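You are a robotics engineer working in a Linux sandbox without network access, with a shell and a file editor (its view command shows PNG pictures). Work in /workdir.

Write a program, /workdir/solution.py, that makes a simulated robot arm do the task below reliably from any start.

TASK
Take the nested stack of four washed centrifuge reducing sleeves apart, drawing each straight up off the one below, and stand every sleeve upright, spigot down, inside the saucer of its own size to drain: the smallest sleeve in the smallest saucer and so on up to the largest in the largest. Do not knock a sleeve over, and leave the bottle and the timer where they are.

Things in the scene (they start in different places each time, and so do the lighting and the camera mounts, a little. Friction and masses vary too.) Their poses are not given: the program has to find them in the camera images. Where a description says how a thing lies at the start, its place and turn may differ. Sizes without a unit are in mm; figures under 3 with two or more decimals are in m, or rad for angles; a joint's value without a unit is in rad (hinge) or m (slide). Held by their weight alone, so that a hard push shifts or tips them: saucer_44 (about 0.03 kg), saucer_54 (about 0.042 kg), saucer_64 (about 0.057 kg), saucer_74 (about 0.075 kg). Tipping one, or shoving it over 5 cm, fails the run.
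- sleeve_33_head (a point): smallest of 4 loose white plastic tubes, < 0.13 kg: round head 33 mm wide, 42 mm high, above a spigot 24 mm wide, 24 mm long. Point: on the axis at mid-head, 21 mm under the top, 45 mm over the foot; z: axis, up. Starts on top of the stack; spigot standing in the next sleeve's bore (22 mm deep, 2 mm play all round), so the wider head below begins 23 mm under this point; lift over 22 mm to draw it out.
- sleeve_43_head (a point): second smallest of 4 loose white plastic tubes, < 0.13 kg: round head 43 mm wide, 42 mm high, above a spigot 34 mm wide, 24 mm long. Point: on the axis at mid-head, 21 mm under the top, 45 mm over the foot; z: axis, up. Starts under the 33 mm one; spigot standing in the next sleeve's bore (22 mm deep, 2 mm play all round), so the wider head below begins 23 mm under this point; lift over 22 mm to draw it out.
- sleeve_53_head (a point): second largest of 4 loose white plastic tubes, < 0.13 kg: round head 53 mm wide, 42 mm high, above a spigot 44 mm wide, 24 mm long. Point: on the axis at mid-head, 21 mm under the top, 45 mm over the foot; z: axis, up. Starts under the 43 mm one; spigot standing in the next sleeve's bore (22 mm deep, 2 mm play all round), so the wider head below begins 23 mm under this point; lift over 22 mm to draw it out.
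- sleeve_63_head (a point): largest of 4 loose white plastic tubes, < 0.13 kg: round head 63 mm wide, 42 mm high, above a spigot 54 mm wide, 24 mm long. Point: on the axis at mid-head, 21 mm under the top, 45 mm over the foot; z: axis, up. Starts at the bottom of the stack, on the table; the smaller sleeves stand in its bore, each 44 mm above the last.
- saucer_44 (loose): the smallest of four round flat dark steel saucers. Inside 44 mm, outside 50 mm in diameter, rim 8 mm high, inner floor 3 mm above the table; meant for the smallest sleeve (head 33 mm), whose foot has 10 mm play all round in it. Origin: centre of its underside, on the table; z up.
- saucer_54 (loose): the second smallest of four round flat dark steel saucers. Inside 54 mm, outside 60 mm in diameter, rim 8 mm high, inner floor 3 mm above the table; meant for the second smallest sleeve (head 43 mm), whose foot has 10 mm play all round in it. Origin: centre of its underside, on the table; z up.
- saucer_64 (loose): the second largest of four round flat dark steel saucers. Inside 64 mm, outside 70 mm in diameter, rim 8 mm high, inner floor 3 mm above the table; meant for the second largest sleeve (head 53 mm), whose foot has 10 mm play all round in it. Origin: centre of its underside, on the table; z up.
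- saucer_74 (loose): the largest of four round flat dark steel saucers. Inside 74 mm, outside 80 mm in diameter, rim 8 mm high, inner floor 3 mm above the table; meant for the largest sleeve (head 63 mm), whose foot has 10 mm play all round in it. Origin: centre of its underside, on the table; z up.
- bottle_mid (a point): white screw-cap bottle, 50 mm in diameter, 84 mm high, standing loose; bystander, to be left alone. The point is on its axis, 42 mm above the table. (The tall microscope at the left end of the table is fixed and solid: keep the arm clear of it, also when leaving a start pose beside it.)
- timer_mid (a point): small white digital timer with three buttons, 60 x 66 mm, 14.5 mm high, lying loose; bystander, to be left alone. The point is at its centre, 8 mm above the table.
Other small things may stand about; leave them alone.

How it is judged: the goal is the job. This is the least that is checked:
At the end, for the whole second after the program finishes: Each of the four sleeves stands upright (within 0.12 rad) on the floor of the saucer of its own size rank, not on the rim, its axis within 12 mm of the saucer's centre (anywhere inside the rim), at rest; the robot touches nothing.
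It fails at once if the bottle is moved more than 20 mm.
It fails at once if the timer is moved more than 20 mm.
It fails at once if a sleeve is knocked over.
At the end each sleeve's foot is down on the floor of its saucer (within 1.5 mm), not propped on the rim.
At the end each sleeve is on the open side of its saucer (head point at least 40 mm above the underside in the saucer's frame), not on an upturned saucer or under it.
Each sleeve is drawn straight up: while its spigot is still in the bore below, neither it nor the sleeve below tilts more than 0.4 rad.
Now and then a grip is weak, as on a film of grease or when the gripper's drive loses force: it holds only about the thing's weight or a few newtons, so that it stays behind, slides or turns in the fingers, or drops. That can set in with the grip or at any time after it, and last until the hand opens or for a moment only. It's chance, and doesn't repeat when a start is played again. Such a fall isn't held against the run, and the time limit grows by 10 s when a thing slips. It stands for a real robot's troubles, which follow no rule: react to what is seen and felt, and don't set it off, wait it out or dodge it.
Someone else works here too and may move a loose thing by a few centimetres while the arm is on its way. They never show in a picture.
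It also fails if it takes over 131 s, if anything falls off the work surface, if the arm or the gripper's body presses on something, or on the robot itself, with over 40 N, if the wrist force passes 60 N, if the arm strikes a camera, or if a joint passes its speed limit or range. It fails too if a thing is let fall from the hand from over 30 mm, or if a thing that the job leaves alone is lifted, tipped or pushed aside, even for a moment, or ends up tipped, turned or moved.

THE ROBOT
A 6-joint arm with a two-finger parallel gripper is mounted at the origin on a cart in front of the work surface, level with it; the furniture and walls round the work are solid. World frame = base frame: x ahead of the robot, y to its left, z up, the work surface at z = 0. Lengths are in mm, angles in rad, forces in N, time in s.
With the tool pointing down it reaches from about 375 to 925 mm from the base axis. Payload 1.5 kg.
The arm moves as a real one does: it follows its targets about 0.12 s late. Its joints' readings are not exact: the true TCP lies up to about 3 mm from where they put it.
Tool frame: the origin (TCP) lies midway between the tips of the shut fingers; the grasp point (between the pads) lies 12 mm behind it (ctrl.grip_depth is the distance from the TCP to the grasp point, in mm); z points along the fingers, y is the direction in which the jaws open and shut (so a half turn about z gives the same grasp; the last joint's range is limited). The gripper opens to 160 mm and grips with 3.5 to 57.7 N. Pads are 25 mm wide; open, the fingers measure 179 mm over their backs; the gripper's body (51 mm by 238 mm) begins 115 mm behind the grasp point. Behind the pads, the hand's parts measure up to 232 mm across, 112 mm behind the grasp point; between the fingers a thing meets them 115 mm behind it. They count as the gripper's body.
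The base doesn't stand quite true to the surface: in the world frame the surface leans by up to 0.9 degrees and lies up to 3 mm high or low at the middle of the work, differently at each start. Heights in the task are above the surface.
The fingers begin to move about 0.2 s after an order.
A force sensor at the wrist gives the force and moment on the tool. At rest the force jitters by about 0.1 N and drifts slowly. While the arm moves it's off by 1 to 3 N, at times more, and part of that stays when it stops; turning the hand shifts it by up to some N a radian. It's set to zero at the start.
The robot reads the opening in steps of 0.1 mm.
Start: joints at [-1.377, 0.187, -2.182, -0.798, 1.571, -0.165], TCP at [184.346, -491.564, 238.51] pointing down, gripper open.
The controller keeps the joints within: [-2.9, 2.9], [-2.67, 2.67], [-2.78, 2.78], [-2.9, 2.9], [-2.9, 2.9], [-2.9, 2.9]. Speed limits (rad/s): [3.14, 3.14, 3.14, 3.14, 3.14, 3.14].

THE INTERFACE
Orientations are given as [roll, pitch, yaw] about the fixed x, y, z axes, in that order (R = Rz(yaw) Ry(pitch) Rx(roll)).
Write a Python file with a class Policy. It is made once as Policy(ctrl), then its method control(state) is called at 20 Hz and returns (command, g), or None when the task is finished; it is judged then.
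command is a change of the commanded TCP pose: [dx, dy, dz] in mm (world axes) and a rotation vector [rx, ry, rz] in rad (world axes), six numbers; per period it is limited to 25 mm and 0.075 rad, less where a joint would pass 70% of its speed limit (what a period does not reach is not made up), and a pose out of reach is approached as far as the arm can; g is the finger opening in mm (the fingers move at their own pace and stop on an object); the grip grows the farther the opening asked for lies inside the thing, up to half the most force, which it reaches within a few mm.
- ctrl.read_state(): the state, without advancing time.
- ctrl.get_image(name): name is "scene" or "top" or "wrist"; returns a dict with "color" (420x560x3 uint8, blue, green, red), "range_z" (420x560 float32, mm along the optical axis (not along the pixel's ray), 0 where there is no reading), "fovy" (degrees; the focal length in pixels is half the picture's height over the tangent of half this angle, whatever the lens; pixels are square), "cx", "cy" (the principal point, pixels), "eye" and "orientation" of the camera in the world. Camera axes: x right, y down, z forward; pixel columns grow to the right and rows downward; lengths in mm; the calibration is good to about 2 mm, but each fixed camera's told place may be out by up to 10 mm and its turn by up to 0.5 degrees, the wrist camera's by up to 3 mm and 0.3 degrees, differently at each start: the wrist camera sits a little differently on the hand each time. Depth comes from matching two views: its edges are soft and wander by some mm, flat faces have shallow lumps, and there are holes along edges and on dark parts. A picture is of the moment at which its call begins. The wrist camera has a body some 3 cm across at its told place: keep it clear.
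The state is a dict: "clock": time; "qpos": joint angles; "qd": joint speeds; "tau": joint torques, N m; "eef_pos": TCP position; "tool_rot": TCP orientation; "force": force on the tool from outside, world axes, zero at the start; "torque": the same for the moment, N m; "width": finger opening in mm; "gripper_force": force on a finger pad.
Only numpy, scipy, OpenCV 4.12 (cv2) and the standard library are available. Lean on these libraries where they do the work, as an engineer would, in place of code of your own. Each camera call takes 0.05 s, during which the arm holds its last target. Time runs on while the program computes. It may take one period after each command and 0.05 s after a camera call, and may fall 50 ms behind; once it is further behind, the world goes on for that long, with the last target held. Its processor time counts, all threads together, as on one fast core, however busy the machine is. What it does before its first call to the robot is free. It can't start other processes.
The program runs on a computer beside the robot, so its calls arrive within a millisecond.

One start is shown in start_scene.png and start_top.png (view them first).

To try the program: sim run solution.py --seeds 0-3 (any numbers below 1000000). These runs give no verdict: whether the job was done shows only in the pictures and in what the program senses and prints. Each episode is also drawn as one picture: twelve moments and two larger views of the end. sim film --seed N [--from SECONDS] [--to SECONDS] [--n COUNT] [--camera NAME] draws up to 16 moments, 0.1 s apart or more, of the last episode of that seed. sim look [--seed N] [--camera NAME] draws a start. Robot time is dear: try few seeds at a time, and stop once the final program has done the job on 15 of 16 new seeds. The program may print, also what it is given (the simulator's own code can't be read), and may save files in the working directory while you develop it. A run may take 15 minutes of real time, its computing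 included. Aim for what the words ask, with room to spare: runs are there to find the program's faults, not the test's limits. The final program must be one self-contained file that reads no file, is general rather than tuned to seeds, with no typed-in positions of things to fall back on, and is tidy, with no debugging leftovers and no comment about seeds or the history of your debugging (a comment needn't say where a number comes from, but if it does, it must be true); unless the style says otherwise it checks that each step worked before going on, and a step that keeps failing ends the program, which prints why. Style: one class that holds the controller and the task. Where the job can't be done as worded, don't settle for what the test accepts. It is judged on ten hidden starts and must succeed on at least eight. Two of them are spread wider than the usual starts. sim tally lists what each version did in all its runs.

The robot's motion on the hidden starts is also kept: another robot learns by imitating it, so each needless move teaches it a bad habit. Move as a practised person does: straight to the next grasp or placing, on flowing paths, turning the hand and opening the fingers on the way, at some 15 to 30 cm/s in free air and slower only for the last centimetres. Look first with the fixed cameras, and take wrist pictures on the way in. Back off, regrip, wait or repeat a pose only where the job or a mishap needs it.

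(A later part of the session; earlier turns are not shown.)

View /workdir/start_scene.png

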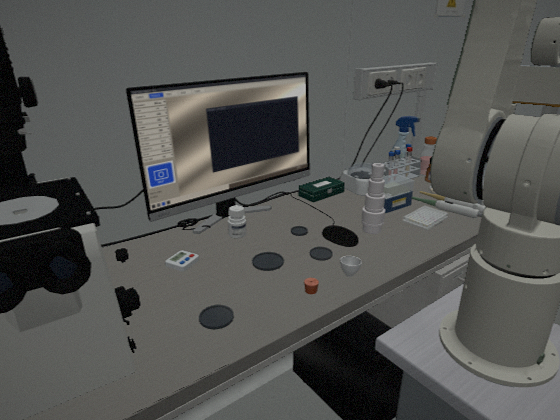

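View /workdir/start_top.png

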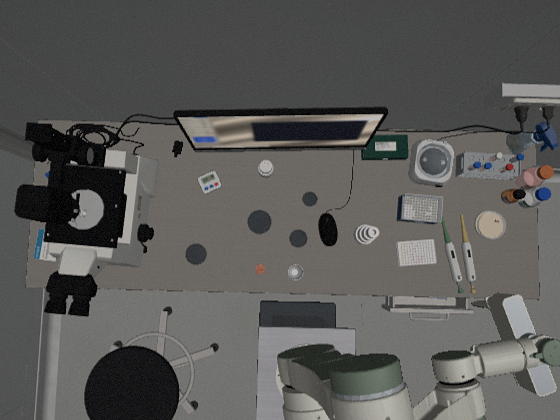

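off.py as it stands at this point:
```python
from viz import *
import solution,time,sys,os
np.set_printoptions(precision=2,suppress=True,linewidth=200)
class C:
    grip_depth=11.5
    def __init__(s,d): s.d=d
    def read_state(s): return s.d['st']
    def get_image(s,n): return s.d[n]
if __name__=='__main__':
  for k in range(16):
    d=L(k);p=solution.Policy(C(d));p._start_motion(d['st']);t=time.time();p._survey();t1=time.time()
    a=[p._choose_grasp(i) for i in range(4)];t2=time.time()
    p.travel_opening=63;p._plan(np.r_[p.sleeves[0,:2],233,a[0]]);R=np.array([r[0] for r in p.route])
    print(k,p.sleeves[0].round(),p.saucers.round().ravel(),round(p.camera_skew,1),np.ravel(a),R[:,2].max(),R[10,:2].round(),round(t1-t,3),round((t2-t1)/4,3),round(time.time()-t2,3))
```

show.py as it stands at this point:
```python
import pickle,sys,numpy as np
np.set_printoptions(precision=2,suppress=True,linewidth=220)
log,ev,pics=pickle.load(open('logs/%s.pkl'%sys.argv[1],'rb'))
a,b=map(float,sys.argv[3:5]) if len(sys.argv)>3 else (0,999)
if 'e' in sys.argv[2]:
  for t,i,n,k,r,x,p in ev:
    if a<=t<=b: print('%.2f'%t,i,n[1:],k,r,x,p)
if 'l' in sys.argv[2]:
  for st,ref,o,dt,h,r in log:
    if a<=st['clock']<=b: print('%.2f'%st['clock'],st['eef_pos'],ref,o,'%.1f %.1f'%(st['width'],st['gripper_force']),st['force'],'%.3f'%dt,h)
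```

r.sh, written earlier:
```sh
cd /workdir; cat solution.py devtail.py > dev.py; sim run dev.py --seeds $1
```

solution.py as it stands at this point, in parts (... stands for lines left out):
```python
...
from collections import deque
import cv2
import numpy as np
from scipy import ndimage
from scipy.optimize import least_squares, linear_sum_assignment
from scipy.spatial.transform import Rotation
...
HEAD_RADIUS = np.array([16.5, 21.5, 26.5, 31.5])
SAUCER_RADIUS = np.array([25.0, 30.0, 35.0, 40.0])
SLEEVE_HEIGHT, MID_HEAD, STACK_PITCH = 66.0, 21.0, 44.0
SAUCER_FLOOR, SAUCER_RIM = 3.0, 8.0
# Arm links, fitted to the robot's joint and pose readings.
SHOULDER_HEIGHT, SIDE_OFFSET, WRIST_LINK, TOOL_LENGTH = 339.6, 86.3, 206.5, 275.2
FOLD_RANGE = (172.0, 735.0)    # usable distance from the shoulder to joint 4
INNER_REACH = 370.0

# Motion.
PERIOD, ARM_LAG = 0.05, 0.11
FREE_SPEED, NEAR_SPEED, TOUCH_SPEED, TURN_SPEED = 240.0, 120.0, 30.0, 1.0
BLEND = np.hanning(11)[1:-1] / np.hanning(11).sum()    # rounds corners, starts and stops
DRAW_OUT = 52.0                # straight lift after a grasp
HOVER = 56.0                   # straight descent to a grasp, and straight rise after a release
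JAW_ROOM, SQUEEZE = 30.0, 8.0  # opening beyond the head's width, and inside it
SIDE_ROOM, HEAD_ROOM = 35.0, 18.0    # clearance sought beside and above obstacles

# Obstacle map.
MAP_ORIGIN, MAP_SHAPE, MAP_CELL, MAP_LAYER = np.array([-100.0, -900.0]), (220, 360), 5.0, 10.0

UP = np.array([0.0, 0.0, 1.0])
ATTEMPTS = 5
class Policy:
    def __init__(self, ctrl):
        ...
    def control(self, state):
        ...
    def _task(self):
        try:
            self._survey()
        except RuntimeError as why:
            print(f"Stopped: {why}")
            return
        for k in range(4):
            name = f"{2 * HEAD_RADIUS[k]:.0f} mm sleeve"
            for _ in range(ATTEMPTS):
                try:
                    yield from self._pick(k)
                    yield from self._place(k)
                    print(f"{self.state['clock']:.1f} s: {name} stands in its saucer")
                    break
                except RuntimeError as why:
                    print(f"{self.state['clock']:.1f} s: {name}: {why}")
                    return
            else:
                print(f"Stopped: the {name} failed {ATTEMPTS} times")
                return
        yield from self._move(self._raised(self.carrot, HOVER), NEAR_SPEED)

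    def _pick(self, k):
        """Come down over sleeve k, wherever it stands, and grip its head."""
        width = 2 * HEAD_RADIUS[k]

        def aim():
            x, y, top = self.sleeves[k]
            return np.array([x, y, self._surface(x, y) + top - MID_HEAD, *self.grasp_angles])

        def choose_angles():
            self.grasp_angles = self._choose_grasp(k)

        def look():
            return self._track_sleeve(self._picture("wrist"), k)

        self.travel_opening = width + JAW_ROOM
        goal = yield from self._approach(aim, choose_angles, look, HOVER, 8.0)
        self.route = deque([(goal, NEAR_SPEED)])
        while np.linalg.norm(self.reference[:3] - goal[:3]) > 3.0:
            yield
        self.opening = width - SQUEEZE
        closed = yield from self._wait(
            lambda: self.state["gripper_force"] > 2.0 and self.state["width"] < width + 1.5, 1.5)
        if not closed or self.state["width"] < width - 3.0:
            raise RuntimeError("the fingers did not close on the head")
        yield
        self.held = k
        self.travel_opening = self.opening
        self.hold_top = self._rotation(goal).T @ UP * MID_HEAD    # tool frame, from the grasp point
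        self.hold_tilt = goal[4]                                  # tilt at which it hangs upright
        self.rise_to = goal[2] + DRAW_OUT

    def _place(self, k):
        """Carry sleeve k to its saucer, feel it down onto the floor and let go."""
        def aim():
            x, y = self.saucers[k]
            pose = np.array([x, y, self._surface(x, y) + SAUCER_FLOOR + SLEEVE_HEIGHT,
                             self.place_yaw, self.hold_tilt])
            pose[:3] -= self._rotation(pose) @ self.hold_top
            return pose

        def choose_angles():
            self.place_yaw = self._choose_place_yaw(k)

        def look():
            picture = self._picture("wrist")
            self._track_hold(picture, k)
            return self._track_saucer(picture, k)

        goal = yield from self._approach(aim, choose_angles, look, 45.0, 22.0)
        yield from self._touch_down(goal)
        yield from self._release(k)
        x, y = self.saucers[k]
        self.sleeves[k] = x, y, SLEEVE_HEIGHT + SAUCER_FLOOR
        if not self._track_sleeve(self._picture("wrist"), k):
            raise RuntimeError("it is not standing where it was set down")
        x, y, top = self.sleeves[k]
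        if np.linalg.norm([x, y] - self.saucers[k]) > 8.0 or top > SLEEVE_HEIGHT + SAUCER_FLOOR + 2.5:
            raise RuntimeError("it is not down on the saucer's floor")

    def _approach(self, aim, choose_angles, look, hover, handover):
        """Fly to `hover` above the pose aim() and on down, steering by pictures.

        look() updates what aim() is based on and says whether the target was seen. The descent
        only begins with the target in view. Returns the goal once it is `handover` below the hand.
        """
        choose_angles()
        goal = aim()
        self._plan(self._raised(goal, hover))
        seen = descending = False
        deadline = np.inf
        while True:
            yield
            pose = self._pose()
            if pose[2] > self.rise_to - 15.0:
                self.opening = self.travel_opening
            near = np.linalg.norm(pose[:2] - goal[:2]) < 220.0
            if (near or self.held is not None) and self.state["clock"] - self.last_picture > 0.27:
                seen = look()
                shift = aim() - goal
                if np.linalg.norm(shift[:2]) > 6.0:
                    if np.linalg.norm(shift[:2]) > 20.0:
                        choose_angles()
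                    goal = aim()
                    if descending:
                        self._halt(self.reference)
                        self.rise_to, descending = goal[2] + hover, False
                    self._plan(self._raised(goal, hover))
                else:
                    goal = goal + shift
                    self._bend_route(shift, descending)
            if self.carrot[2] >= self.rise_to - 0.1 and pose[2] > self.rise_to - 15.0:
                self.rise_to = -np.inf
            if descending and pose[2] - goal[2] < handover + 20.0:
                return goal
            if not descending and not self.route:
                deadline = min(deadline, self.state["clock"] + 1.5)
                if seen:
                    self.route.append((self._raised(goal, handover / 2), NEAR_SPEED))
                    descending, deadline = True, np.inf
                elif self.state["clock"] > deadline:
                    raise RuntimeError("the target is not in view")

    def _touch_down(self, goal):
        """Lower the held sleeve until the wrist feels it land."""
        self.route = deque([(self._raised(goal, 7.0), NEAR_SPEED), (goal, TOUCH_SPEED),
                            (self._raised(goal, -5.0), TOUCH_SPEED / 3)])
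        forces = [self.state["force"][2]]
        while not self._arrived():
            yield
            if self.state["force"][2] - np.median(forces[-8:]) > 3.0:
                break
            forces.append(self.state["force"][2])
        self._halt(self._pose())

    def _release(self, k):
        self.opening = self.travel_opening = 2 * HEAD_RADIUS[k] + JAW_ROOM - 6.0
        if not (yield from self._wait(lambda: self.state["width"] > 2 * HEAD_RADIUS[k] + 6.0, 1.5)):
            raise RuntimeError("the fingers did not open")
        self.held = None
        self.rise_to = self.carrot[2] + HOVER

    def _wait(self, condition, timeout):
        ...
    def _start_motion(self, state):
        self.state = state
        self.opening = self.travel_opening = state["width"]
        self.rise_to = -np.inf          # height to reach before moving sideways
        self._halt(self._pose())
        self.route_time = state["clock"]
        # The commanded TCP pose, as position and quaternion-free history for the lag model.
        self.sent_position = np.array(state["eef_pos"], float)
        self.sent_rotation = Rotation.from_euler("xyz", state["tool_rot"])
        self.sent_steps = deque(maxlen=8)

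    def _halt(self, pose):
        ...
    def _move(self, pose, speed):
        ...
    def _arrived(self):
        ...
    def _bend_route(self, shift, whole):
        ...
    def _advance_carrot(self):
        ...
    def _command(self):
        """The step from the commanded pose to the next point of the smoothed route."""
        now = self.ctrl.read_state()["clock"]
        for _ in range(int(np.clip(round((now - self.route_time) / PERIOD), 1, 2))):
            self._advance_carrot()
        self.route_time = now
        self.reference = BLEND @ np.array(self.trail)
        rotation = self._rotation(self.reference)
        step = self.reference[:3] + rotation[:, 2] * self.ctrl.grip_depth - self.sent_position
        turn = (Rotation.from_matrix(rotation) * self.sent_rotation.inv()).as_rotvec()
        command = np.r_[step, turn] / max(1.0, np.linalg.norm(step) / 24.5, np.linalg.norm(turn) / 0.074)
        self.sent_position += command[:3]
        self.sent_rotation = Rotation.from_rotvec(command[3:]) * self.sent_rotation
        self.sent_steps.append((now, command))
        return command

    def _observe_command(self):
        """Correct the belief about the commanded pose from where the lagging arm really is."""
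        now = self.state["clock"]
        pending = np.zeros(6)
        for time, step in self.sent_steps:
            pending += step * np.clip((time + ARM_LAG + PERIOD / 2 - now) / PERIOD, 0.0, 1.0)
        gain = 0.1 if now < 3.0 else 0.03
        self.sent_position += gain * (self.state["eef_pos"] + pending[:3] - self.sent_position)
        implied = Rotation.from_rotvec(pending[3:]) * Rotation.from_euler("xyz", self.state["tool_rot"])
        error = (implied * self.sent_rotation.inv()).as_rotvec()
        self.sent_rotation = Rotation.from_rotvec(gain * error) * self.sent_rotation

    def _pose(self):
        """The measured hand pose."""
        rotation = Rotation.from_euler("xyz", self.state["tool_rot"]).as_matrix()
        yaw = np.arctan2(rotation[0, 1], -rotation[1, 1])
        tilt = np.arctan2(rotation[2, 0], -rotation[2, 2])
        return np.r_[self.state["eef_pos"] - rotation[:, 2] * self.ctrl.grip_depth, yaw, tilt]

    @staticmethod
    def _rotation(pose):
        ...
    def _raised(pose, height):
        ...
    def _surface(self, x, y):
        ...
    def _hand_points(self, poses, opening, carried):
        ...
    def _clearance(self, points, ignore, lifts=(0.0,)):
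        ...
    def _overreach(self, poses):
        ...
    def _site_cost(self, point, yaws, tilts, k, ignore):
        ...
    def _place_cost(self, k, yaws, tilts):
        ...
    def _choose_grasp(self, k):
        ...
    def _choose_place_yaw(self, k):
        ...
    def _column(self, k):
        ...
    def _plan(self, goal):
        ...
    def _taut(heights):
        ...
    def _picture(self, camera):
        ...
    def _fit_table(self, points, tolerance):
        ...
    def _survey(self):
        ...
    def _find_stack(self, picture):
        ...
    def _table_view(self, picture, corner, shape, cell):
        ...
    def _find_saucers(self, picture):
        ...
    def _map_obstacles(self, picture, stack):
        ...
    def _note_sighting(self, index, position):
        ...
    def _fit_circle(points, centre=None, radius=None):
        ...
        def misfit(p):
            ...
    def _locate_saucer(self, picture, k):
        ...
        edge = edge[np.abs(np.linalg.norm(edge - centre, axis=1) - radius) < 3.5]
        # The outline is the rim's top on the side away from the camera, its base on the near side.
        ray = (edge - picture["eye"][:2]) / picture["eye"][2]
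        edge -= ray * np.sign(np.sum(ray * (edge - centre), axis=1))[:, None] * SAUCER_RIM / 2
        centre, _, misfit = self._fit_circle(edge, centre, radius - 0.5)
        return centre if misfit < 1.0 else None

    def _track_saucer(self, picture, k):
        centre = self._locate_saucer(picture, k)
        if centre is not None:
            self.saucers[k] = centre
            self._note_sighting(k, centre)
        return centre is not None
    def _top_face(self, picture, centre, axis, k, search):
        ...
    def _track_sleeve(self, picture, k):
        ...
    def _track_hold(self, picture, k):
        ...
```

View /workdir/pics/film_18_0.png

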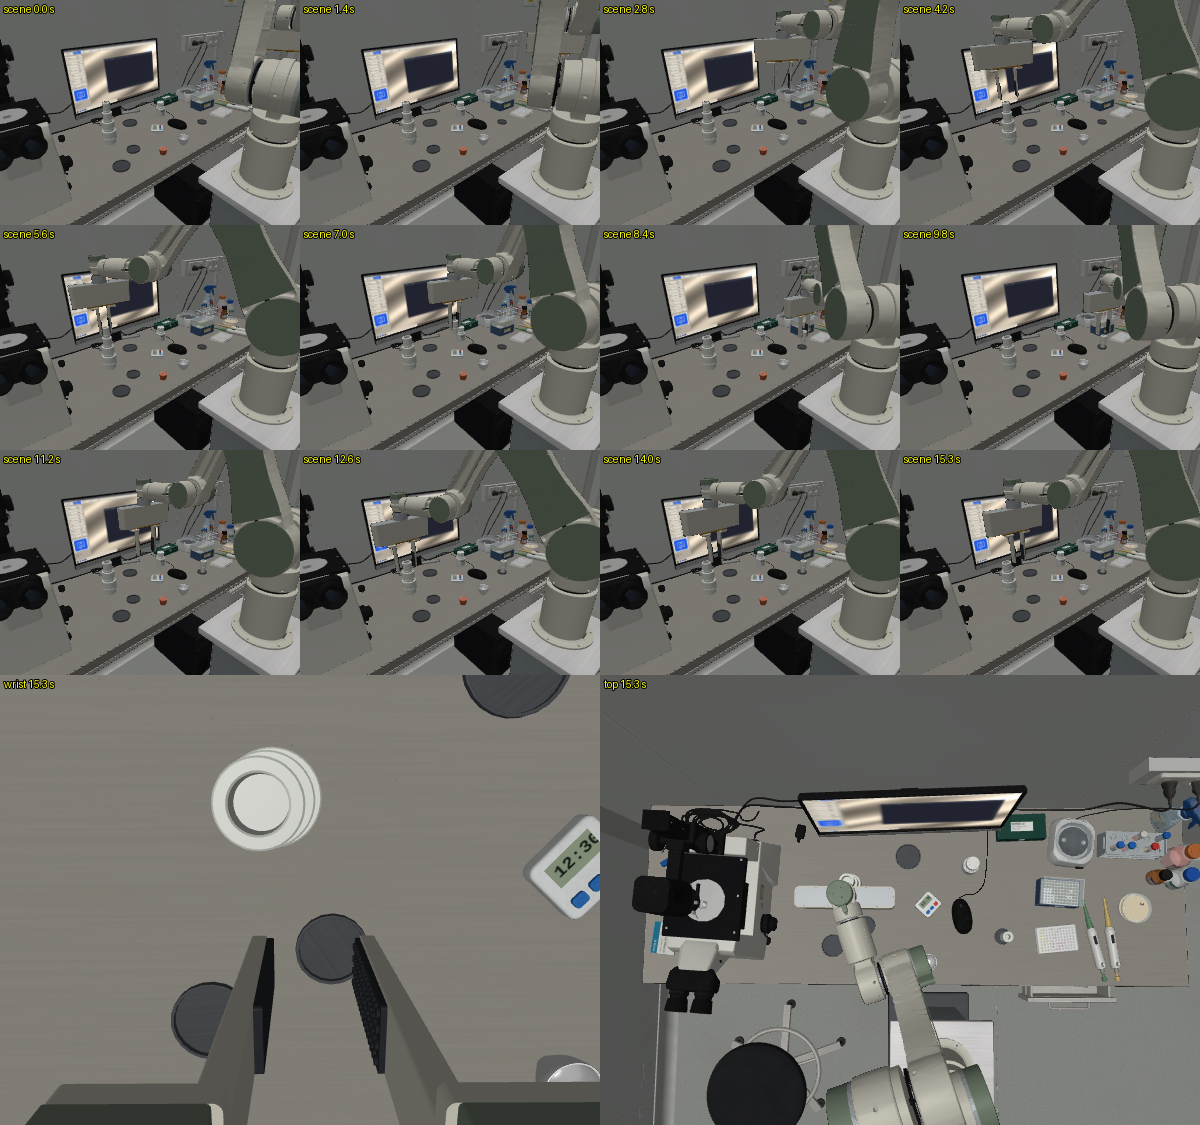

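```bash
cd /workdir; cat > fit.py <<'E'
from off import *
from solution import *
log,ev,pics=pickle.load(open('logs/3995_1215.pkl','rb'))
def misfit(pts,c,a,k):
    R=HEAD_RADIUS[k]; d=pts-c; h=d@a; r=np.sqrt(np.maximum((d*d).sum(-1)-h*h,0))
    def slab(r0,h0,h1):
        u,v=r-r0,np.maximum(h0-h,h-h1); return np.hypot(np.maximum(u,0),np.maximum(v,0))+np.minimum(np.maximum(u,v),0)
    return np.maximum(np.minimum(slab(R,-21,21),slab(R-4.5,-45,0)),-slab(R-7.5,-1,50))
for t,i,n,k,r,x,p in ev:
    if n not in('_track_sleeve','_track_hold'): continue
    nm,st,im=pics[i];P=solution.Policy(C({'st':st,'wrist':im}));P.camera_skew=1.0;pic=P._picture('wrist')
    pts=pic['points'][::2,::2].reshape(-1,3)
    t0=time.time()
    if n=='_track_sleeve':
        if not r: continue
        top=np.r_[x[:2],P._surface(*x[:2])+x[2]]
        out=[]
        for dz in (6,12,30):
            q=pts[(np.linalg.norm(pts[:,:2]-top[:2],axis=1)<HEAD_RADIUS[k]+8)&(pts[:,2]>top[2]-dz)&(pts[:,2]<top[2]+4)]
            f=least_squares(lambda c:misfit(q,c,UP,k),top-[3,3,21],loss='cauchy',f_scale=1)
            out+=[f.x+[0,0,21]-top,len(q),np.mean(abs(f.fun)<1.5).round(2)]
        print(t.__round__(2),n,k,*out,round(time.time()-t0,3))
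    else:
        T=(pts-pic['grasp'])@pic['tool'];R=HEAD_RADIUS[k]
        q=T[(abs(T[:,1])<R-3)&(abs(T[:,0])<R+25)&(T[:,2]>-50)&(T[:,2]<45)];q=q[::max(1,len(q)//400)]
        f=least_squares(lambda c:misfit(q,np.array([c[0],0,c[1]]),np.array([np.sin(c[2]),0,-np.cos(c[2])]),k),[0,0,0],loss='cauchy',f_scale=1,x_scale=[1,1,.04])
        print(t.__round__(2),n,k,f.x,x[0]+[0,0,21],np.mean(abs(f.fun)<1.5).round(2),f.nfev,round(time.time()-t0,3))
for i in (17,22):
    nm,st,im=pics[i];P=solution.Policy(C({'st':st,'wrist':im}));pic=P._picture('wrist');e=[e for e in ev if e[1]==i][0];x=e[5]
    pts=pic['points'].reshape(-1,3);H=pic['height'].ravel();r=np.linalg.norm(pts[:,:2]-x[:2],axis=1)
    print([(a,round(float(np.median(H[(abs(r-a)<.5)&(H<x[2]+5)])-x[2]),1)) for a in range(4,22)])
E
python3 fit.py
```

```text
3.62 _track_sleeve 0 [0.69 3.41 0.41] 462 0.88 [-2.01 -4.42  0.22] 620 0.59 [-2.12 -4.58  0.02] 885 0.55 0.055
3.92 _track_sleeve 0 [-0.1   1.75  0.31] 599 0.89 [0.4  2.11 0.3 ] 720 0.85 [0.5  2.13 0.33] 936 0.84 0.046
4.22 _track_sleeve 0 [-1.04  0.09  0.39] 571 0.88 [-0.87  0.09  0.4 ] 672 0.83 [-0.78  0.11  0.43] 850 0.81 0.042
4.52 _track_sleeve 0 [-0.47  0.68  0.33] 686 0.94 [-0.58  0.51  0.34] 808 0.89 [-0.84  0.58  0.4 ] 1048 0.87 0.038
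5.32 _track_hold 0 [-3.64 -0.17  0.01] [-2.28  0.   -0.07] 0.73 9 0.009
5.62 _track_hold 0 [-3.28 -0.31 -0.04] [-2.06  0.   -0.09] 0.71 10 0.01
5.92 _track_hold 0 [-3.96 -0.32  0.01] [-2.33  0.   -0.08] 0.84 9 0.009
6.22 _track_hold 0 [-3.95 -0.34  0.01] [-2.33  0.   -0.08] 0.84 9 0.009
6.52 _track_hold 0 [-3.98 -0.3   0.01] [-2.36  0.   -0.06] 0.82 9 0.01
6.82 _track_hold 0 [-3.85 -0.38  0.01] [-2.28  0.   -0.1 ] 0.83 9 0.01
7.12 _track_hold 0 [-3.53 -0.29  0.  ] [-2.19  0.   -0.07] 0.87 8 0.008
7.42 _track_hold 0 [-4.14 -0.32  0.01] [-2.66  0.   -0.06] 0.8 10 0.01
7.72 _track_hold 0 [-3.64 -0.19  0.01] [-2.07  0.   -0.07] 0.85 17 0.013
8.02 _track_hold 0 [-3.9  -0.43  0.  ] [-2.46  0.   -0.13] 0.83 8 0.009
9.07 _track_sleeve 0 [-0.73  0.11  0.24] 1079 0.86 [-0.82 -0.18  0.24] 1298 0.79 [-0.63 -0.04  0.28] 1706 0.77 0.054
11.37 _track_sleeve 1 [-0.22  3.46  0.38] 676 0.95 [-1.36 -4.24  0.43] 910 0.64 [-1.39 -4.5   0.32] 1579 0.6 0.054
11.67 _track_sleeve 1 [-0.73  1.45  0.37] 741 0.95 [-0.82  1.55  0.36] 890 0.94 [-0.91  1.5   0.56] 1445 0.92 0.034
11.97 _track_sleeve 1 [-0.93  0.28  0.38] 678 0.94 [-0.96  0.33  0.38] 828 0.93 [-0.95  0.36  0.44] 1348 0.91 0.028
12.27 _track_sleeve 1 [-1.08  0.83  0.28] 834 0.96 [-1.19  0.71  0.28] 1016 0.94 [-1.07  0.83  0.35] 1680 0.94 0.036
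13.07 _track_hold 1 [-2.97 -0.37 -0.  ] [-1.55  0.   -0.1 ] 0.81 8 0.009
13.37 _track_hold 1 [-0.11  4.52 -0.01] [0.86 0.   4.72] 0.82 11 0.01
13.67 _track_hold 1 [-1.77 -2.92 -0.12] [-0.76  0.   41.71] 0.64 10 0.01
[(4, -14.0), (5, -14.7), (6, -12.5), (7, -7.4), (8, -3.3), (9, -0.1), (10, 0.2), (11, 0.1), (12, -0.0), (13, 0.0), (14, -0.5), (15, -10.8), (16, -17.9), (17, -42.0), (18, -65.6), (19, -65.6), (20, -65.2), (21, -63.3)]
[(4, -21.6), (5, -21.8), (6, -21.6), (7, -21.6), (8, -21.4), (9, -21.4), (10, -21.4), (11, -21.3), (12, -21.1), (13, -20.4), (14, -9.6), (15, -6.6), (16, -0.2), (17, 0.4), (18, 0.4), (19, 0.1), (20, -1.8), (21, -18.7)]
```

```bash
cd /workdir; python3 - <<'E'
s=open('solution.py').read()
def rep(a,b):
    global s
    assert s.count(a)==1,a
    s=s.replace(a,b)
def between(a,b,new):
    global s
    i=s.index(a);j=s.index(b,i);s=s[:i]+new+s[j:]
rep('''        for _ in range(int(np.clip(round((now - self.route_time) / PERIOD), 1, 2))):
            self._advance_carrot()
        self.route_time = now
''','''        self._advance_carrot()
''')
rep('''        self.route_time = state["clock"]
        # The commanded TCP pose, as position and quaternion-free history for the lag model.
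''','''        # The commanded TCP pose, and the latest steps, which the arm has yet to follow.
''')
between('    def _observe_command','    def _pose(','''    def _observe_command(self):
        """Correct the belief about the commanded pose from where the lagging arm really is."""
        pending = np.zeros(6)
        for time, step in self.sent_steps:
            pending += step * np.clip((time + ARM_LAG + PERIOD - self.state["clock"]) / PERIOD, 0.0, 1.0)
        gain = 0.12 if self.state["clock"] < 2.0 else 0.04
        error = self.state["eef_pos"] + pending[:3] - self.sent_position
        # Along the direction of travel, the error is mostly that of the lag model.
        error -= pending[:3] * (pending[:3] @ error) / (pending[:3] @ pending[:3] + 15.0 ** 2)
        self.sent_position += gain * error
        implied = Rotation.from_rotvec(pending[3:]) * Rotation.from_euler("xyz", self.state["tool_rot"])
        error = (implied * self.sent_rotation.inv()).as_rotvec()
        self.sent_rotation = Rotation.from_rotvec(gain * error) * self.sent_rotation

''')
between('        for k in range(4):\n            name','    def _pick(','''        for k in range(4):
            name = f"{2 * HEAD_RADIUS[k]:.0f} mm sleeve"
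            for _ in range(ATTEMPTS):
                try:
                    yield from self._pick(k)
                    if not (yield from self._draw_out(k)):
                        print(f"{self.state['clock']:.1f} s: {name}: weak grip, taking it again")
                        continue
                    yield from self._place(k)
                    print(f"{self.state['clock']:.1f} s: {name} stands in its saucer")
                    break
                except RuntimeError as why:
                    print(f"{self.state['clock']:.1f} s: {name}: {why}")
                    self._halt(self.reference)
                    self.opening = 100
                    yield from self._wait(lambda: False, 0.4)
                    yield from self._move(self._raised(self.carrot, max(0, 230 - self.carrot[2])), FREE_SPEED)
                    for _ in range(2):
                        yield from self._wait(lambda: False, 1.0)
                        self._picture("wrist"), self._picture("top"), self._picture("scene")
                    return
            else:
                print(f"Stopped: the {name} failed {ATTEMPTS} times")
                return
        yield from self._move(self._raised(self.carrot, HOVER), NEAR_SPEED)

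''')
rep('''        goal = yield from self._approach(aim, choose_angles, look, HOVER, 8.0)
''','''        self.grasp_angles = self.carrot[3:]
        goal = aim()
        around_it = np.linalg.norm((goal - self.carrot)[:2]) < 6.0 and self.state["width"] > width + 5.0
        if not around_it:
            goal = yield from self._approach(aim, choose_angles, look, HOVER, 8.0)
''')
rep('''        self.rise_to = goal[2] + DRAW_OUT

''','''        self.rise_to = goal[2] + DRAW_OUT

    def _draw_out(self, k):
        """Start the straight lift. If the sleeve does not come along firmly, put it back."""
        seat = self.carrot.copy()
        self.route = deque([(self._raised(seat, DRAW_OUT), DRAW_SPEED)])
        while self.carrot[2] < seat[2] + DRAW_OUT - DRAW_SPEED * PERIOD and not self._grip_is_weak():
            yield
        if not self._grip_is_weak():
            self._track_hold(self._picture("wrist"), k)
            if np.linalg.norm(self.hold_top - self._rotation(seat).T @ UP * MID_HEAD) < 6.0 and \\
                    -self.hold_top @ self._rotation(seat).T @ UP < 2.5 - MID_HEAD:
                return True
        self._halt(self.reference)
        yield from self._touch_down(seat, 1.0)
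        yield from self._release(k)
        self._track_sleeve(self._picture("wrist"), k)
        return False

    def _grip_is_weak(self):
        return self.state["gripper_force"] < WEAK_GRIP

''')
rep('''            self._track_hold(picture, k)
            return self._track_saucer(picture, k)
''','''            self._track_hold(picture, k)
            near = np.linalg.norm(picture["grasp"][:2] - self.saucers[k]) < IN_VIEW
            return near and self._track_saucer(picture, k)
''')
rep("yield from self._touch_down(goal)","yield from self._touch_down(goal, 5.0)")
rep('''            near = np.linalg.norm(pose[:2] - goal[:2]) < 220.0
            if (near or self.held is not None) and self.state["clock"] - self.last_picture > 0.27:
''','''            near = np.linalg.norm(pose[:2] - goal[:2]) < IN_VIEW
            interval = 0.32 if near else np.inf if self.held is None else 0.65
            if self.held is not None and self.state["width"] < 2 * HEAD_RADIUS[self.held] - 5.0:
                raise RuntimeError("it has slipped out of the fingers")
            if self.state["clock"] - self.last_picture > interval:
''')
between('    def _touch_down','    def _release','''    def _touch_down(self, goal, beyond):
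        """Lower the held sleeve until the wrist feels it land, at most `beyond` past `goal`."""
        self.route = deque([(goal, TOUCH_SPEED), (self._raised(goal, -beyond), TOUCH_SPEED / 3)])
        if self.carrot[2] > goal[2] + 7.0:
            self.route.appendleft((self._raised(goal, 7.0), NEAR_SPEED))
        forces = [self.state["force"][2]]
        while not self._arrived():
            yield
            if self.state["force"][2] - np.median(forces[-8:]) > 3.5:
                self._halt(np.r_[self.reference[:2], self._pose()[2] + 0.5, self.reference[3:]])
                return
            forces.append(self.state["force"][2])

''')
rep("FREE_SPEED, NEAR_SPEED, TOUCH_SPEED, TURN_SPEED = 240.0, 120.0, 30.0, 1.0","FREE_SPEED, NEAR_SPEED, DRAW_SPEED, TOUCH_SPEED = 260.0, 120.0, 100.0, 30.0\nTURN_SPEED = 1.0")
rep("SIDE_ROOM, HEAD_ROOM","WEAK_GRIP = 12.0               # N on a pad; a sound grip gives more than twice that\nIN_VIEW = 150.0                # the wrist camera looks for a target from this far\nSIDE_ROOM, HEAD_ROOM")
open('solution.py','w').write(s)
E
cat >> show.py <<'E'
if 's' in sys.argv[2]:
  for t,i,n,k,r,x,p in ev:
    if 'choose' in n: print('%.2f'%t,n,k,np.array(r))
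  last=None
  for t,i,n,k,r,x,p in ev:
    if n=='_track_hold' and (abs(np.linalg.norm(x[0])-21)>1.5 or x[2][2] is None or abs(x[1]-x[2][0])>.03): print('  hold %.2f'%t,i,k,x[0],np.array([x[1],x[2][0],x[2][1]]),x[2][2] is not None,p)
    if n in('_track_saucer','_track_sleeve'):
      key=(n,k)
      if not r and np.linalg.norm(p[:2]-x[:2])<60: print('  unseen %.2f'%t,i,n,k,x,p)
      if last and last[0]==key and np.linalg.norm(last[1][:2]-x[:2])>14: print('  moved %.2f'%t,i,n,k,last[1],x,p)
      last=key,x
  w=[(round(st['clock'],2),round(float(st['gripper_force']),1)) for st,ref,o,dt,h,r in log if h is not None and o<st['width'] and st['gripper_force']<20]
  print('  weak',w[:3],w[-1:],len(w))
E
bash r.sh 0-5
```

```text
seed 0: stopped at 32.63 s: the program stopped with an error, or used up its computing time (32.63 s, 0.13 s of it while the program computed)
  peaks (forces smoothed over 0.04 s; joint_speed as a share of its limit): {'wrist_N': 11.58, 'joint_speed': 0.39}
  printed:
    Traceback (most recent call last):
      File "/workdir/dev.py", line 779, in control
        pickle.dump((s.log,s.ev,s.pics),open('/workdir/logs/%s.pkl'%key,'wb')); return None
        ~~~~~~~~~~~^^^^^^^^^^^^^^^^^^^^^^^^^^^^^^^^^^^^^^^^^^^^^^^^^^^^^^^^^^^
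    OSError: [Errno 27] File too large
    9.1 s: 33 mm sleeve stands in its saucer
    17.4 s: 43 mm sleeve stands in its saucer
    21.3 s: 53 mm sleeve: weak grip, taking it again
    25.2 s: 53 mm sleeve stands in its saucer
    31.6 s: 63 mm sleeve stands in its saucer
    log 3995_1215 skew 0.7
seed 1: stopped at 31.13 s: the program stopped with an error, or used up its computing time (31.13 s, 0.13 s of it while the program computed)
  peaks (forces smoothed over 0.04 s; joint_speed as a share of its limit): {'wrist_N': 8.04, 'joint_speed': 0.39}
  printed:
    Traceback (most recent call last):
      File "/workdir/dev.py", line 779, in control
        pickle.dump((s.log,s.ev,s.pics),open('/workdir/logs/%s.pkl'%key,'wb')); return None
        ~~~~~~~~~~~^^^^^^^^^^^^^^^^^^^^^^^^^^^^^^^^^^^^^^^^^^^^^^^^^^^^^^^^^^^
    OSError: [Errno 27] File too large
    9.7 s: 33 mm sleeve stands in its saucer
    16.1 s: 43 mm sleeve stands in its saucer
    23.2 s: 53 mm sleeve stands in its saucer
    30.1 s: 63 mm sleeve stands in its saucer
    log 4134_1268 skew -1.9
seed 2: stopped at 32.56 s: the program stopped with an error, or used up its computing time (32.56 s, 0.16 s of it while the program computed)
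  peaks (forces smoothed over 0.04 s; joint_speed as a share of its limit): {'wrist_N': 6.57, 'joint_speed': 0.28}; upsets: ['saucer_44 was moved 19 mm at 6.8 s']
  printed:
    Traceback (most recent call last):
      File "/workdir/dev.py", line 779, in control
        pickle.dump((s.log,s.ev,s.pics),open('/workdir/logs/%s.pkl'%key,'wb')); return None
        ~~~~~~~~~~~^^^^^^^^^^^^^^^^^^^^^^^^^^^^^^^^^^^^^^^^^^^^^^^^^^^^^^^^^^^
    OSError: [Errno 27] File too large
    10.4 s: 33 mm sleeve stands in its saucer
    18.6 s: 43 mm sleeve stands in its saucer
    25.7 s: 53 mm sleeve stands in its saucer
    31.5 s: 63 mm sleeve stands in its saucer
    log 3795_995 skew 0.7
seed 3: stopped at 30.57 s: the program stopped with an error, or used up its computing time (30.57 s, 0.12 s of it while the program computed)
  peaks (forces smoothed over 0.04 s; joint_speed as a share of its limit): {'wrist_N': 8.9, 'joint_speed': 0.64}; upsets: ['saucer_44 was moved 25 mm at 3.5 s']
  printed:
    Traceback (most recent call last):
      File "/workdir/dev.py", line 779, in control
        pickle.dump((s.log,s.ev,s.pics),open('/workdir/logs/%s.pkl'%key,'wb')); return None
        ~~~~~~~~~~~^^^^^^^^^^^^^^^^^^^^^^^^^^^^^^^^^^^^^^^^^^^^^^^^^^^^^^^^^^^
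    OSError: [Errno 27] File too large
    8.8 s: 33 mm sleeve stands in its saucer
    15.7 s: 43 mm sleeve stands in its saucer
    19.9 s: 53 mm sleeve: weak grip, taking it again
    23.2 s: 53 mm sleeve stands in its saucer
    29.5 s: 63 mm sleeve stands in its saucer
    log 3749_1090 skew 0.2
seed 4: stopped at 32.00 s: the program stopped with an error, or used up its computing time (32.0 s)
  peaks (forces smoothed over 0.04 s; joint_speed as a share of its limit): {'wrist_N': 6.73, 'joint_speed': 0.26}
  printed:
    Traceback (most recent call last):
      File "/workdir/dev.py", line 779, in control
        pickle.dump((s.log,s.ev,s.pics),open('/workdir/logs/%s.pkl'%key,'wb')); return None
        ~~~~~~~~~~~^^^^^^^^^^^^^^^^^^^^^^^^^^^^^^^^^^^^^^^^^^^^^^^^^^^^^^^^^^^
    OSError: [Errno 27] File too large
    5.8 s: 33 mm sleeve: weak grip, taking it again
    12.2 s: 33 mm sleeve stands in its saucer
    18.4 s: 43 mm sleeve stands in its saucer
    24.3 s: 53 mm sleeve stands in its saucer
    30.9 s: 63 mm sleeve stands in its saucer
    log 4104_1282 skew 0.3
seed 5: stopped at 29.55 s: the program stopped with an error, or used up its computing time (29.55 s)
  peaks (forces smoothed over 0.04 s; joint_speed as a share of its limit): {'wrist_N': 7.84, 'joint_speed': 0.29}
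  printed:
    Traceback (most recent call last):
      File "/workdir/dev.py", line 779, in control
        pickle.dump((s.log,s.ev,s.pics),open('/workdir/logs/%s.pkl'%key,'wb')); return None
        ~~~~~~~~~~~^^^^^^^^^^^^^^^^^^^^^^^^^^^^^^^^^^^^^^^^^^^^^^^^^^^^^^^^^^^
    OSError: [Errno 27] File too large
    8.4 s: 33 mm sleeve stands in its saucer
    14.9 s: 43 mm sleeve stands in its saucer
    21.4 s: 53 mm sleeve stands in its saucer
    28.5 s: 63 mm sleeve stands in its saucer
    log 3718_1025 skew 0.7
seed 0 drawn, picture: /workdir/pics/film_24_0.png
seed 1 drawn, picture: /workdir/pics/film_24_1.png
seed 2 drawn, picture: /workdir/pics/film_24_2.png
seed 3 drawn, picture: /workdir/pics/film_24_3.png
seed 4 drawn, picture: /workdir/pics/film_24_4.png
seed 5 drawn, picture: /workdir/pics/film_24_5.png
6 run
```

```bash
cd /workdir; rm logs/*; python3 - <<'E'
s=open('devtail.py').read()
s=s.replace("pickle.dump((s.log,s.ev,s.pics),open('/workdir/logs/%s.pkl'%key,'wb')); return None","""pickle.dump((s.log,s.ev,None),open('/workdir/logs/%s.pkl'%key,'wb'))
            os.makedirs('/workdir/logs/'+key,exist_ok=True)
            for i,p in enumerate(s.pics): pickle.dump(p,open('/workdir/logs/%s/%d.pkl'%(key,i),'wb'))
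            return None""")
open('devtail.py','w').write(s)
E
df -h /workdir | tail -1; bash r.sh 6-15 | grep -v drawn | tee out.txt; for k in $(grep -o 'log [0-9_]*' out.txt | cut -c5-); do echo == $k; python3 show.py $k s; done
```

View /workdir/pics/film_24_2.png

```text
/dev/vda        252G  2.5G   79G   3% /
seed 6: ran (29.2 s, 0.1 s of it while the program computed)
  peaks (forces smoothed over 0.04 s; joint_speed as a share of its limit): {'wrist_N': 6.95, 'joint_speed': 0.4}
  printed:
    8.1 s: 33 mm sleeve stands in its saucer
    14.0 s: 43 mm sleeve stands in its saucer
    20.4 s: 53 mm sleeve stands in its saucer
    26.9 s: 63 mm sleeve stands in its saucer
    log 3944_1019 skew 1.0
seed 7: ran (29.25 s, 0.15 s of it while the program computed)
  peaks (forces smoothed over 0.04 s; joint_speed as a share of its limit): {'wrist_N': 9.13, 'joint_speed': 0.31}
  printed:
    7.8 s: 33 mm sleeve stands in its saucer
    14.4 s: 43 mm sleeve stands in its saucer
    20.6 s: 53 mm sleeve stands in its saucer
    26.9 s: 63 mm sleeve stands in its saucer
    log 3827_1146 skew -0.6
seed 8: ran (30.65 s)
  peaks (forces smoothed over 0.04 s; joint_speed as a share of its limit): {'wrist_N': 6.48, 'joint_speed': 0.38}; upsets: ['saucer_44 was moved 16 mm at 5.7 s']
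  printed:
    9.4 s: 33 mm sleeve stands in its saucer
    16.9 s: 43 mm sleeve stands in its saucer
    22.8 s: 53 mm sleeve stands in its saucer
    28.3 s: 63 mm sleeve stands in its saucer
    log 3797_1297 skew -1.1
seed 9: ran (30.72 s, 0.12 s of it while the program computed)
  peaks (forces smoothed over 0.04 s; joint_speed as a share of its limit): {'wrist_N': 7.37, 'joint_speed': 0.44}; upsets: ['saucer_44 was moved 22 mm at 6.3 s']
  printed:
    9.7 s: 33 mm sleeve stands in its saucer
    16.0 s: 43 mm sleeve stands in its saucer
    22.5 s: 53 mm sleeve stands in its saucer
    28.4 s: 63 mm sleeve stands in its saucer
    log 3867_1288 skew 1.5
seed 10: ran (34.33 s, 0.12 s of it while the program computed)
  peaks (forces smoothed over 0.04 s; joint_speed as a share of its limit): {'wrist_N': 8.68, 'joint_speed': 0.23}
  printed:
    6.8 s: 33 mm sleeve stands in its saucer
    13.8 s: 43 mm sleeve stands in its saucer
    18.5 s: 53 mm sleeve: weak grip, taking it again
    23.3 s: 53 mm sleeve stands in its saucer
    28.3 s: 63 mm sleeve: weak grip, taking it again
    31.9 s: 63 mm sleeve stands in its saucer
    log 4018_1074 skew -2.1
seed 11: ran (33.49 s, 0.14 s of it while the program computed)
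  peaks (forces smoothed over 0.04 s; joint_speed as a share of its limit): {'wrist_N': 7.5, 'joint_speed': 0.5}
  printed:
    9.0 s: 33 mm sleeve stands in its saucer
    17.2 s: 43 mm sleeve stands in its saucer
    24.5 s: 53 mm sleeve stands in its saucer
    31.1 s: 63 mm sleeve stands in its saucer
    log 3623_1287 skew 1.2
seed 12: ran (29.83 s, 0.08 s of it while the program computed)
  peaks (forces smoothed over 0.04 s; joint_speed as a share of its limit): {'wrist_N': 8.9, 'joint_speed': 0.24}
  printed:
    7.7 s: 33 mm sleeve stands in its saucer
    15.2 s: 43 mm sleeve stands in its saucer
    21.4 s: 53 mm sleeve stands in its saucer
    27.5 s: 63 mm sleeve stands in its saucer
    log 3600_1263 skew -0.2
seed 13: ran (19.43 s, 0.08 s of it while the program computed)
  peaks (forces smoothed over 0.04 s; joint_speed as a share of its limit): {'wrist_N': 5.31, 'joint_speed': 0.39}; upsets: ['saucer_44 was moved 32 mm at 2.8 s']
  printed:
    8.2 s: 33 mm sleeve stands in its saucer
    14.4 s: 43 mm sleeve: the target is not in view
    log 4110_1028 skew 1.6
seed 14: ran (29.92 s, 0.17 s of it while the program computed)
  peaks (forces smoothed over 0.04 s; joint_speed as a share of its limit): {'wrist_N': 8.15, 'joint_speed': 0.47}
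  printed:
    7.8 s: 33 mm sleeve stands in its saucer
    14.9 s: 43 mm sleeve stands in its saucer
    21.5 s: 53 mm sleeve stands in its saucer
    27.6 s: 63 mm sleeve stands in its saucer
    log 3610_1306 skew 0.8
seed 15: ran (30.72 s, 0.07 s of it while the program computed)
  peaks (forces smoothed over 0.04 s; joint_speed as a share of its limit): {'wrist_N': 9.49, 'joint_speed': 0.27}
  printed:
    9.0 s: 33 mm sleeve stands in its saucer
    16.4 s: 43 mm sleeve stands in its saucer
    23.0 s: 53 mm sleeve stands in its saucer
    28.4 s: 63 mm sleeve stands in its saucer
    log 3744_876 skew -2.9
10 run
== 3944_1019
0.00 _choose_grasp 0 [0.2 0.2]
5.25 _choose_place_yaw 0 0.6000000000000003
8.10 _choose_grasp 1 [0.  0.1]
11.50 _choose_place_yaw 1 0.0
14.00 _choose_grasp 2 [0.  0.1]
17.30 _choose_place_yaw 2 0.0
20.45 _choose_grasp 3 [0.2 0.1]
24.50 _choose_place_yaw 3 0.19999999999999996
  unseen 6.30 9 _track_saucer 0 [619.17  21.41] [620.12  55.06 153.53   0.5    0.2 ]
  weak [] [] 0
== 3827_1146
0.00 _choose_grasp 0 [-0.2  0. ]
4.80 _choose_place_yaw 0 -0.19999999999999996
7.80 _choose_grasp 1 [0.  0.4]
11.80 _choose_place_yaw 1 0.0
14.45 _choose_grasp 2 [0. 0.]
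17.75 _choose_place_yaw 2 0.0
20.60 _choose_grasp 3 [0. 0.]
24.25 _choose_place_yaw 3 0.0
  weak [] [] 0
== 3797_1297
0.00 _choose_grasp 0 [-0.2  0. ]
4.50 _choose_place_yaw 0 -0.19999999999999996
9.45 _choose_grasp 1 [-0.2  0.3]
12.95 _choose_place_yaw 1 -0.19999999999999996
16.85 _choose_grasp 2 [-0.2  0. ]
20.55 _choose_place_yaw 2 -0.8
22.80 _choose_grasp 3 [-0.2  0. ]
26.10 _choose_place_yaw 3 -0.19999999999999996
  moved 5.95 10 _track_saucer 0 [593.5   -0.49] [602.38  12.56] [569.97   8.97 137.48  -0.2   -0.  ]
  hold 7.70 15 0 [ -0.75  -0.   -20.78] [ 0.    0.   20.81] False [598.59  -0.43 211.04  -0.2    0.01]
  hold 8.05 16 0 [ -0.75  -0.   -20.78] [ 0.    0.01 20.73] False [599.97   6.74 140.73  -0.2   -0.  ]
  hold 8.40 17 0 [ -0.75  -0.   -20.78] [ 0.    0.   20.72] False [602.02  11.63  90.71  -0.2   -0.  ]
  hold 12.95 24 1 [  7.47  -0.   -21.33] [ 0.3   0.3  22.56] True [449.4   62.96 149.19  -0.2    0.29]
  hold 13.60 25 1 [  7.46  -0.   -21.38] [ 0.3   0.3  22.58] True [494.99 114.96 177.78  -0.2    0.3 ]
  hold 14.00 26 1 [  7.46  -0.   -21.32] [ 0.3   0.3  22.58] True [549.12 179.16 144.21  -0.2    0.3 ]
  hold 14.35 27 1 [  7.19  -0.   -21.35] [ 0.3  0.3 22.5] True [589.39 227.35 119.65  -0.2    0.29]
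  hold 14.70 28 1 [  7.26  -0.   -21.38] [ 0.3   0.3  22.53] True [599.37 236.78 149.1   -0.2    0.3 ]
  hold 15.05 29 1 [  7.45  -0.   -21.35] [ 0.3   0.3  22.58] True [605.57 243.65 173.    -0.2    0.31]
  hold 15.40 30 1 [  7.33  -0.   -21.3 ] [ 0.3   0.3  22.54] True [623.48 273.22 119.19  -0.2    0.3 ]
  hold 15.75 31 1 [  7.32  -0.   -21.31] [ 0.3   0.3  22.51] True [637.01 292.26  81.25  -0.2    0.3 ]
  unseen 15.75 31 _track_saucer 1 [637.83 292.18] [637.01 292.26  81.25  -0.2    0.3 ]
  weak [] [] 0
== 3867_1288
0.00 _choose_grasp 0 [-0.2  0.2]
5.32 _choose_place_yaw 0 -0.19999999999999996
6.62 _choose_place_yaw 0 -0.19999999999999996
9.72 _choose_grasp 1 [-0.2  0.2]
13.22 _choose_place_yaw 1 -0.19999999999999996
16.02 _choose_grasp 2 [-0.2  0.2]
19.27 _choose_place_yaw 2 -0.19999999999999996
22.47 _choose_grasp 3 [0.4 0.2]
26.02 _choose_place_yaw 3 0.40000000000000013
  moved 6.62 9 _track_saucer 0 [443.46 102.86] [424.72  92.19] [535.64 130.78 206.55  -0.2    0.2 ]
  unseen 7.67 12 _track_saucer 0 [424.84  92.03] [470.33 107.61 157.6   -0.2    0.2 ]
  unseen 8.02 13 _track_saucer 0 [424.84  92.03] [436.2   94.89 103.75  -0.2    0.2 ]
  unseen 27.22 45 _track_saucer 3 [467.73 216.61] [487.14 216.18  92.23   0.4    0.2 ]
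  weak [] [] 0
== 4018_1074
0.00 _choose_grasp 0 [0.  0.3]
3.92 _choose_place_yaw 0 0.0
6.83 _choose_grasp 1 [0. 0.]
10.43 _choose_place_yaw 1 0.0
13.78 _choose_grasp 2 [0.  0.3]
19.52 _choose_place_yaw 2 0.0
23.32 _choose_grasp 3 [-1.2  0. ]
29.27 _choose_place_yaw 3 -0.3999999999999999
  weak [(17.52, 16.1), (17.57, 5.6), (17.62, 4.8)] [(27.93, 7.6)] 28
== 3623_1287
0.00 _choose_grasp 0 [-0.2  0. ]
3.79 _choose_place_yaw 0 -0.19999999999999996
9.04 _choose_grasp 1 [-0.2  0. ]
13.49 _choose_place_yaw 1 -0.19999999999999996
17.19 _choose_grasp 2 [1.2 0.3]
21.14 _choose_place_yaw 2 0.19999999999999996
24.49 _choose_grasp 3 [-0.8  0. ]
28.14 _choose_place_yaw 3 -0.3999999999999999
  weak [] [] 0
== 3600_1263
0.00 _choose_grasp 0 [-0.2  0. ]
4.68 _choose_place_yaw 0 -0.19999999999999996
7.73 _choose_grasp 1 [-0.2  0. ]
11.48 _choose_place_yaw 1 -0.19999999999999996
15.18 _choose_grasp 2 [-0.2  0. ]
18.63 _choose_place_yaw 2 -0.19999999999999996
21.43 _choose_grasp 3 [-0.4  0.4]
25.13 _choose_place_yaw 3 0.0
  hold 6.18 9 0 [ -0.35   0.   -20.77] [ 0.    0.   20.69] False [593.95 249.49 133.26  -0.2    0.  ]
  unseen 26.23 41 _track_saucer 3 [664.08 135.01] [657.22 124.72  98.14  -0.03   0.4 ]
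  weak [] [] 0
== 4110_1028
0.00 _choose_grasp 0 [-0.2  0.2]
5.08 _choose_place_yaw 0 -0.19999999999999996
5.43 _choose_place_yaw 0 -0.19999999999999996
8.23 _choose_grasp 1 [-0.2  0.2]
11.58 _choose_place_yaw 1 -0.19999999999999996
  unseen 6.48 9 _track_saucer 0 [453.37  97.67] [491.23 106.02 136.9   -0.2    0.21]
  unseen 12.88 20 _track_saucer 1 [522.3  277.04] [534.83 262.   108.07  -0.2    0.2 ]
  unseen 13.23 21 _track_saucer 1 [522.3  277.04] [524.28 276.07  95.74  -0.2    0.2 ]
  unseen 13.58 22 _track_saucer 1 [522.3  277.04] [523.72 276.35  95.42  -0.2    0.2 ]
  unseen 13.93 23 _track_saucer 1 [522.3  277.04] [523.46 276.64  95.18  -0.2    0.2 ]
  unseen 14.28 24 _track_saucer 1 [522.3  277.04] [523.24 276.74  95.09  -0.2    0.2 ]
  weak [(15.13, 0.0), (15.18, 0.0), (15.23, 0.0)] [(17.98, 0.0)] 55
== 3610_1306
0.00 _choose_grasp 0 [-0.2  0. ]
5.02 _choose_place_yaw 0 -0.19999999999999996
7.82 _choose_grasp 1 [-0.2  0. ]
11.27 _choose_place_yaw 1 -1.0
14.92 _choose_grasp 2 [-0.2  0.1]
18.67 _choose_place_yaw 2 -0.19999999999999996
21.47 _choose_grasp 3 [0.  0.3]
24.77 _choose_place_yaw 3 0.0
  hold 5.37 7 0 [ -0.72  -0.   -20.89] [ 0.    0.   20.88] False [425.04 152.33 221.43  -0.2    0.  ]
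  weak [] [] 0
== 3744_876
0.00 _choose_grasp 0 [-0.2  0.3]
5.67 _choose_place_yaw 0 0.0
8.97 _choose_grasp 1 [-0.2  0. ]
12.87 _choose_place_yaw 1 -0.8
16.42 _choose_grasp 2 [-0.4  0. ]
20.57 _choose_place_yaw 2 -0.3999999999999999
23.02 _choose_grasp 3 [0.4 0. ]
26.27 _choose_place_yaw 3 0.40000000000000013
  unseen 3.42 3 _track_sleeve 0 [428.36 257.83 196.04] [432.98 200.44 234.22  -0.28   0.28]
  weak [] [] 0
```

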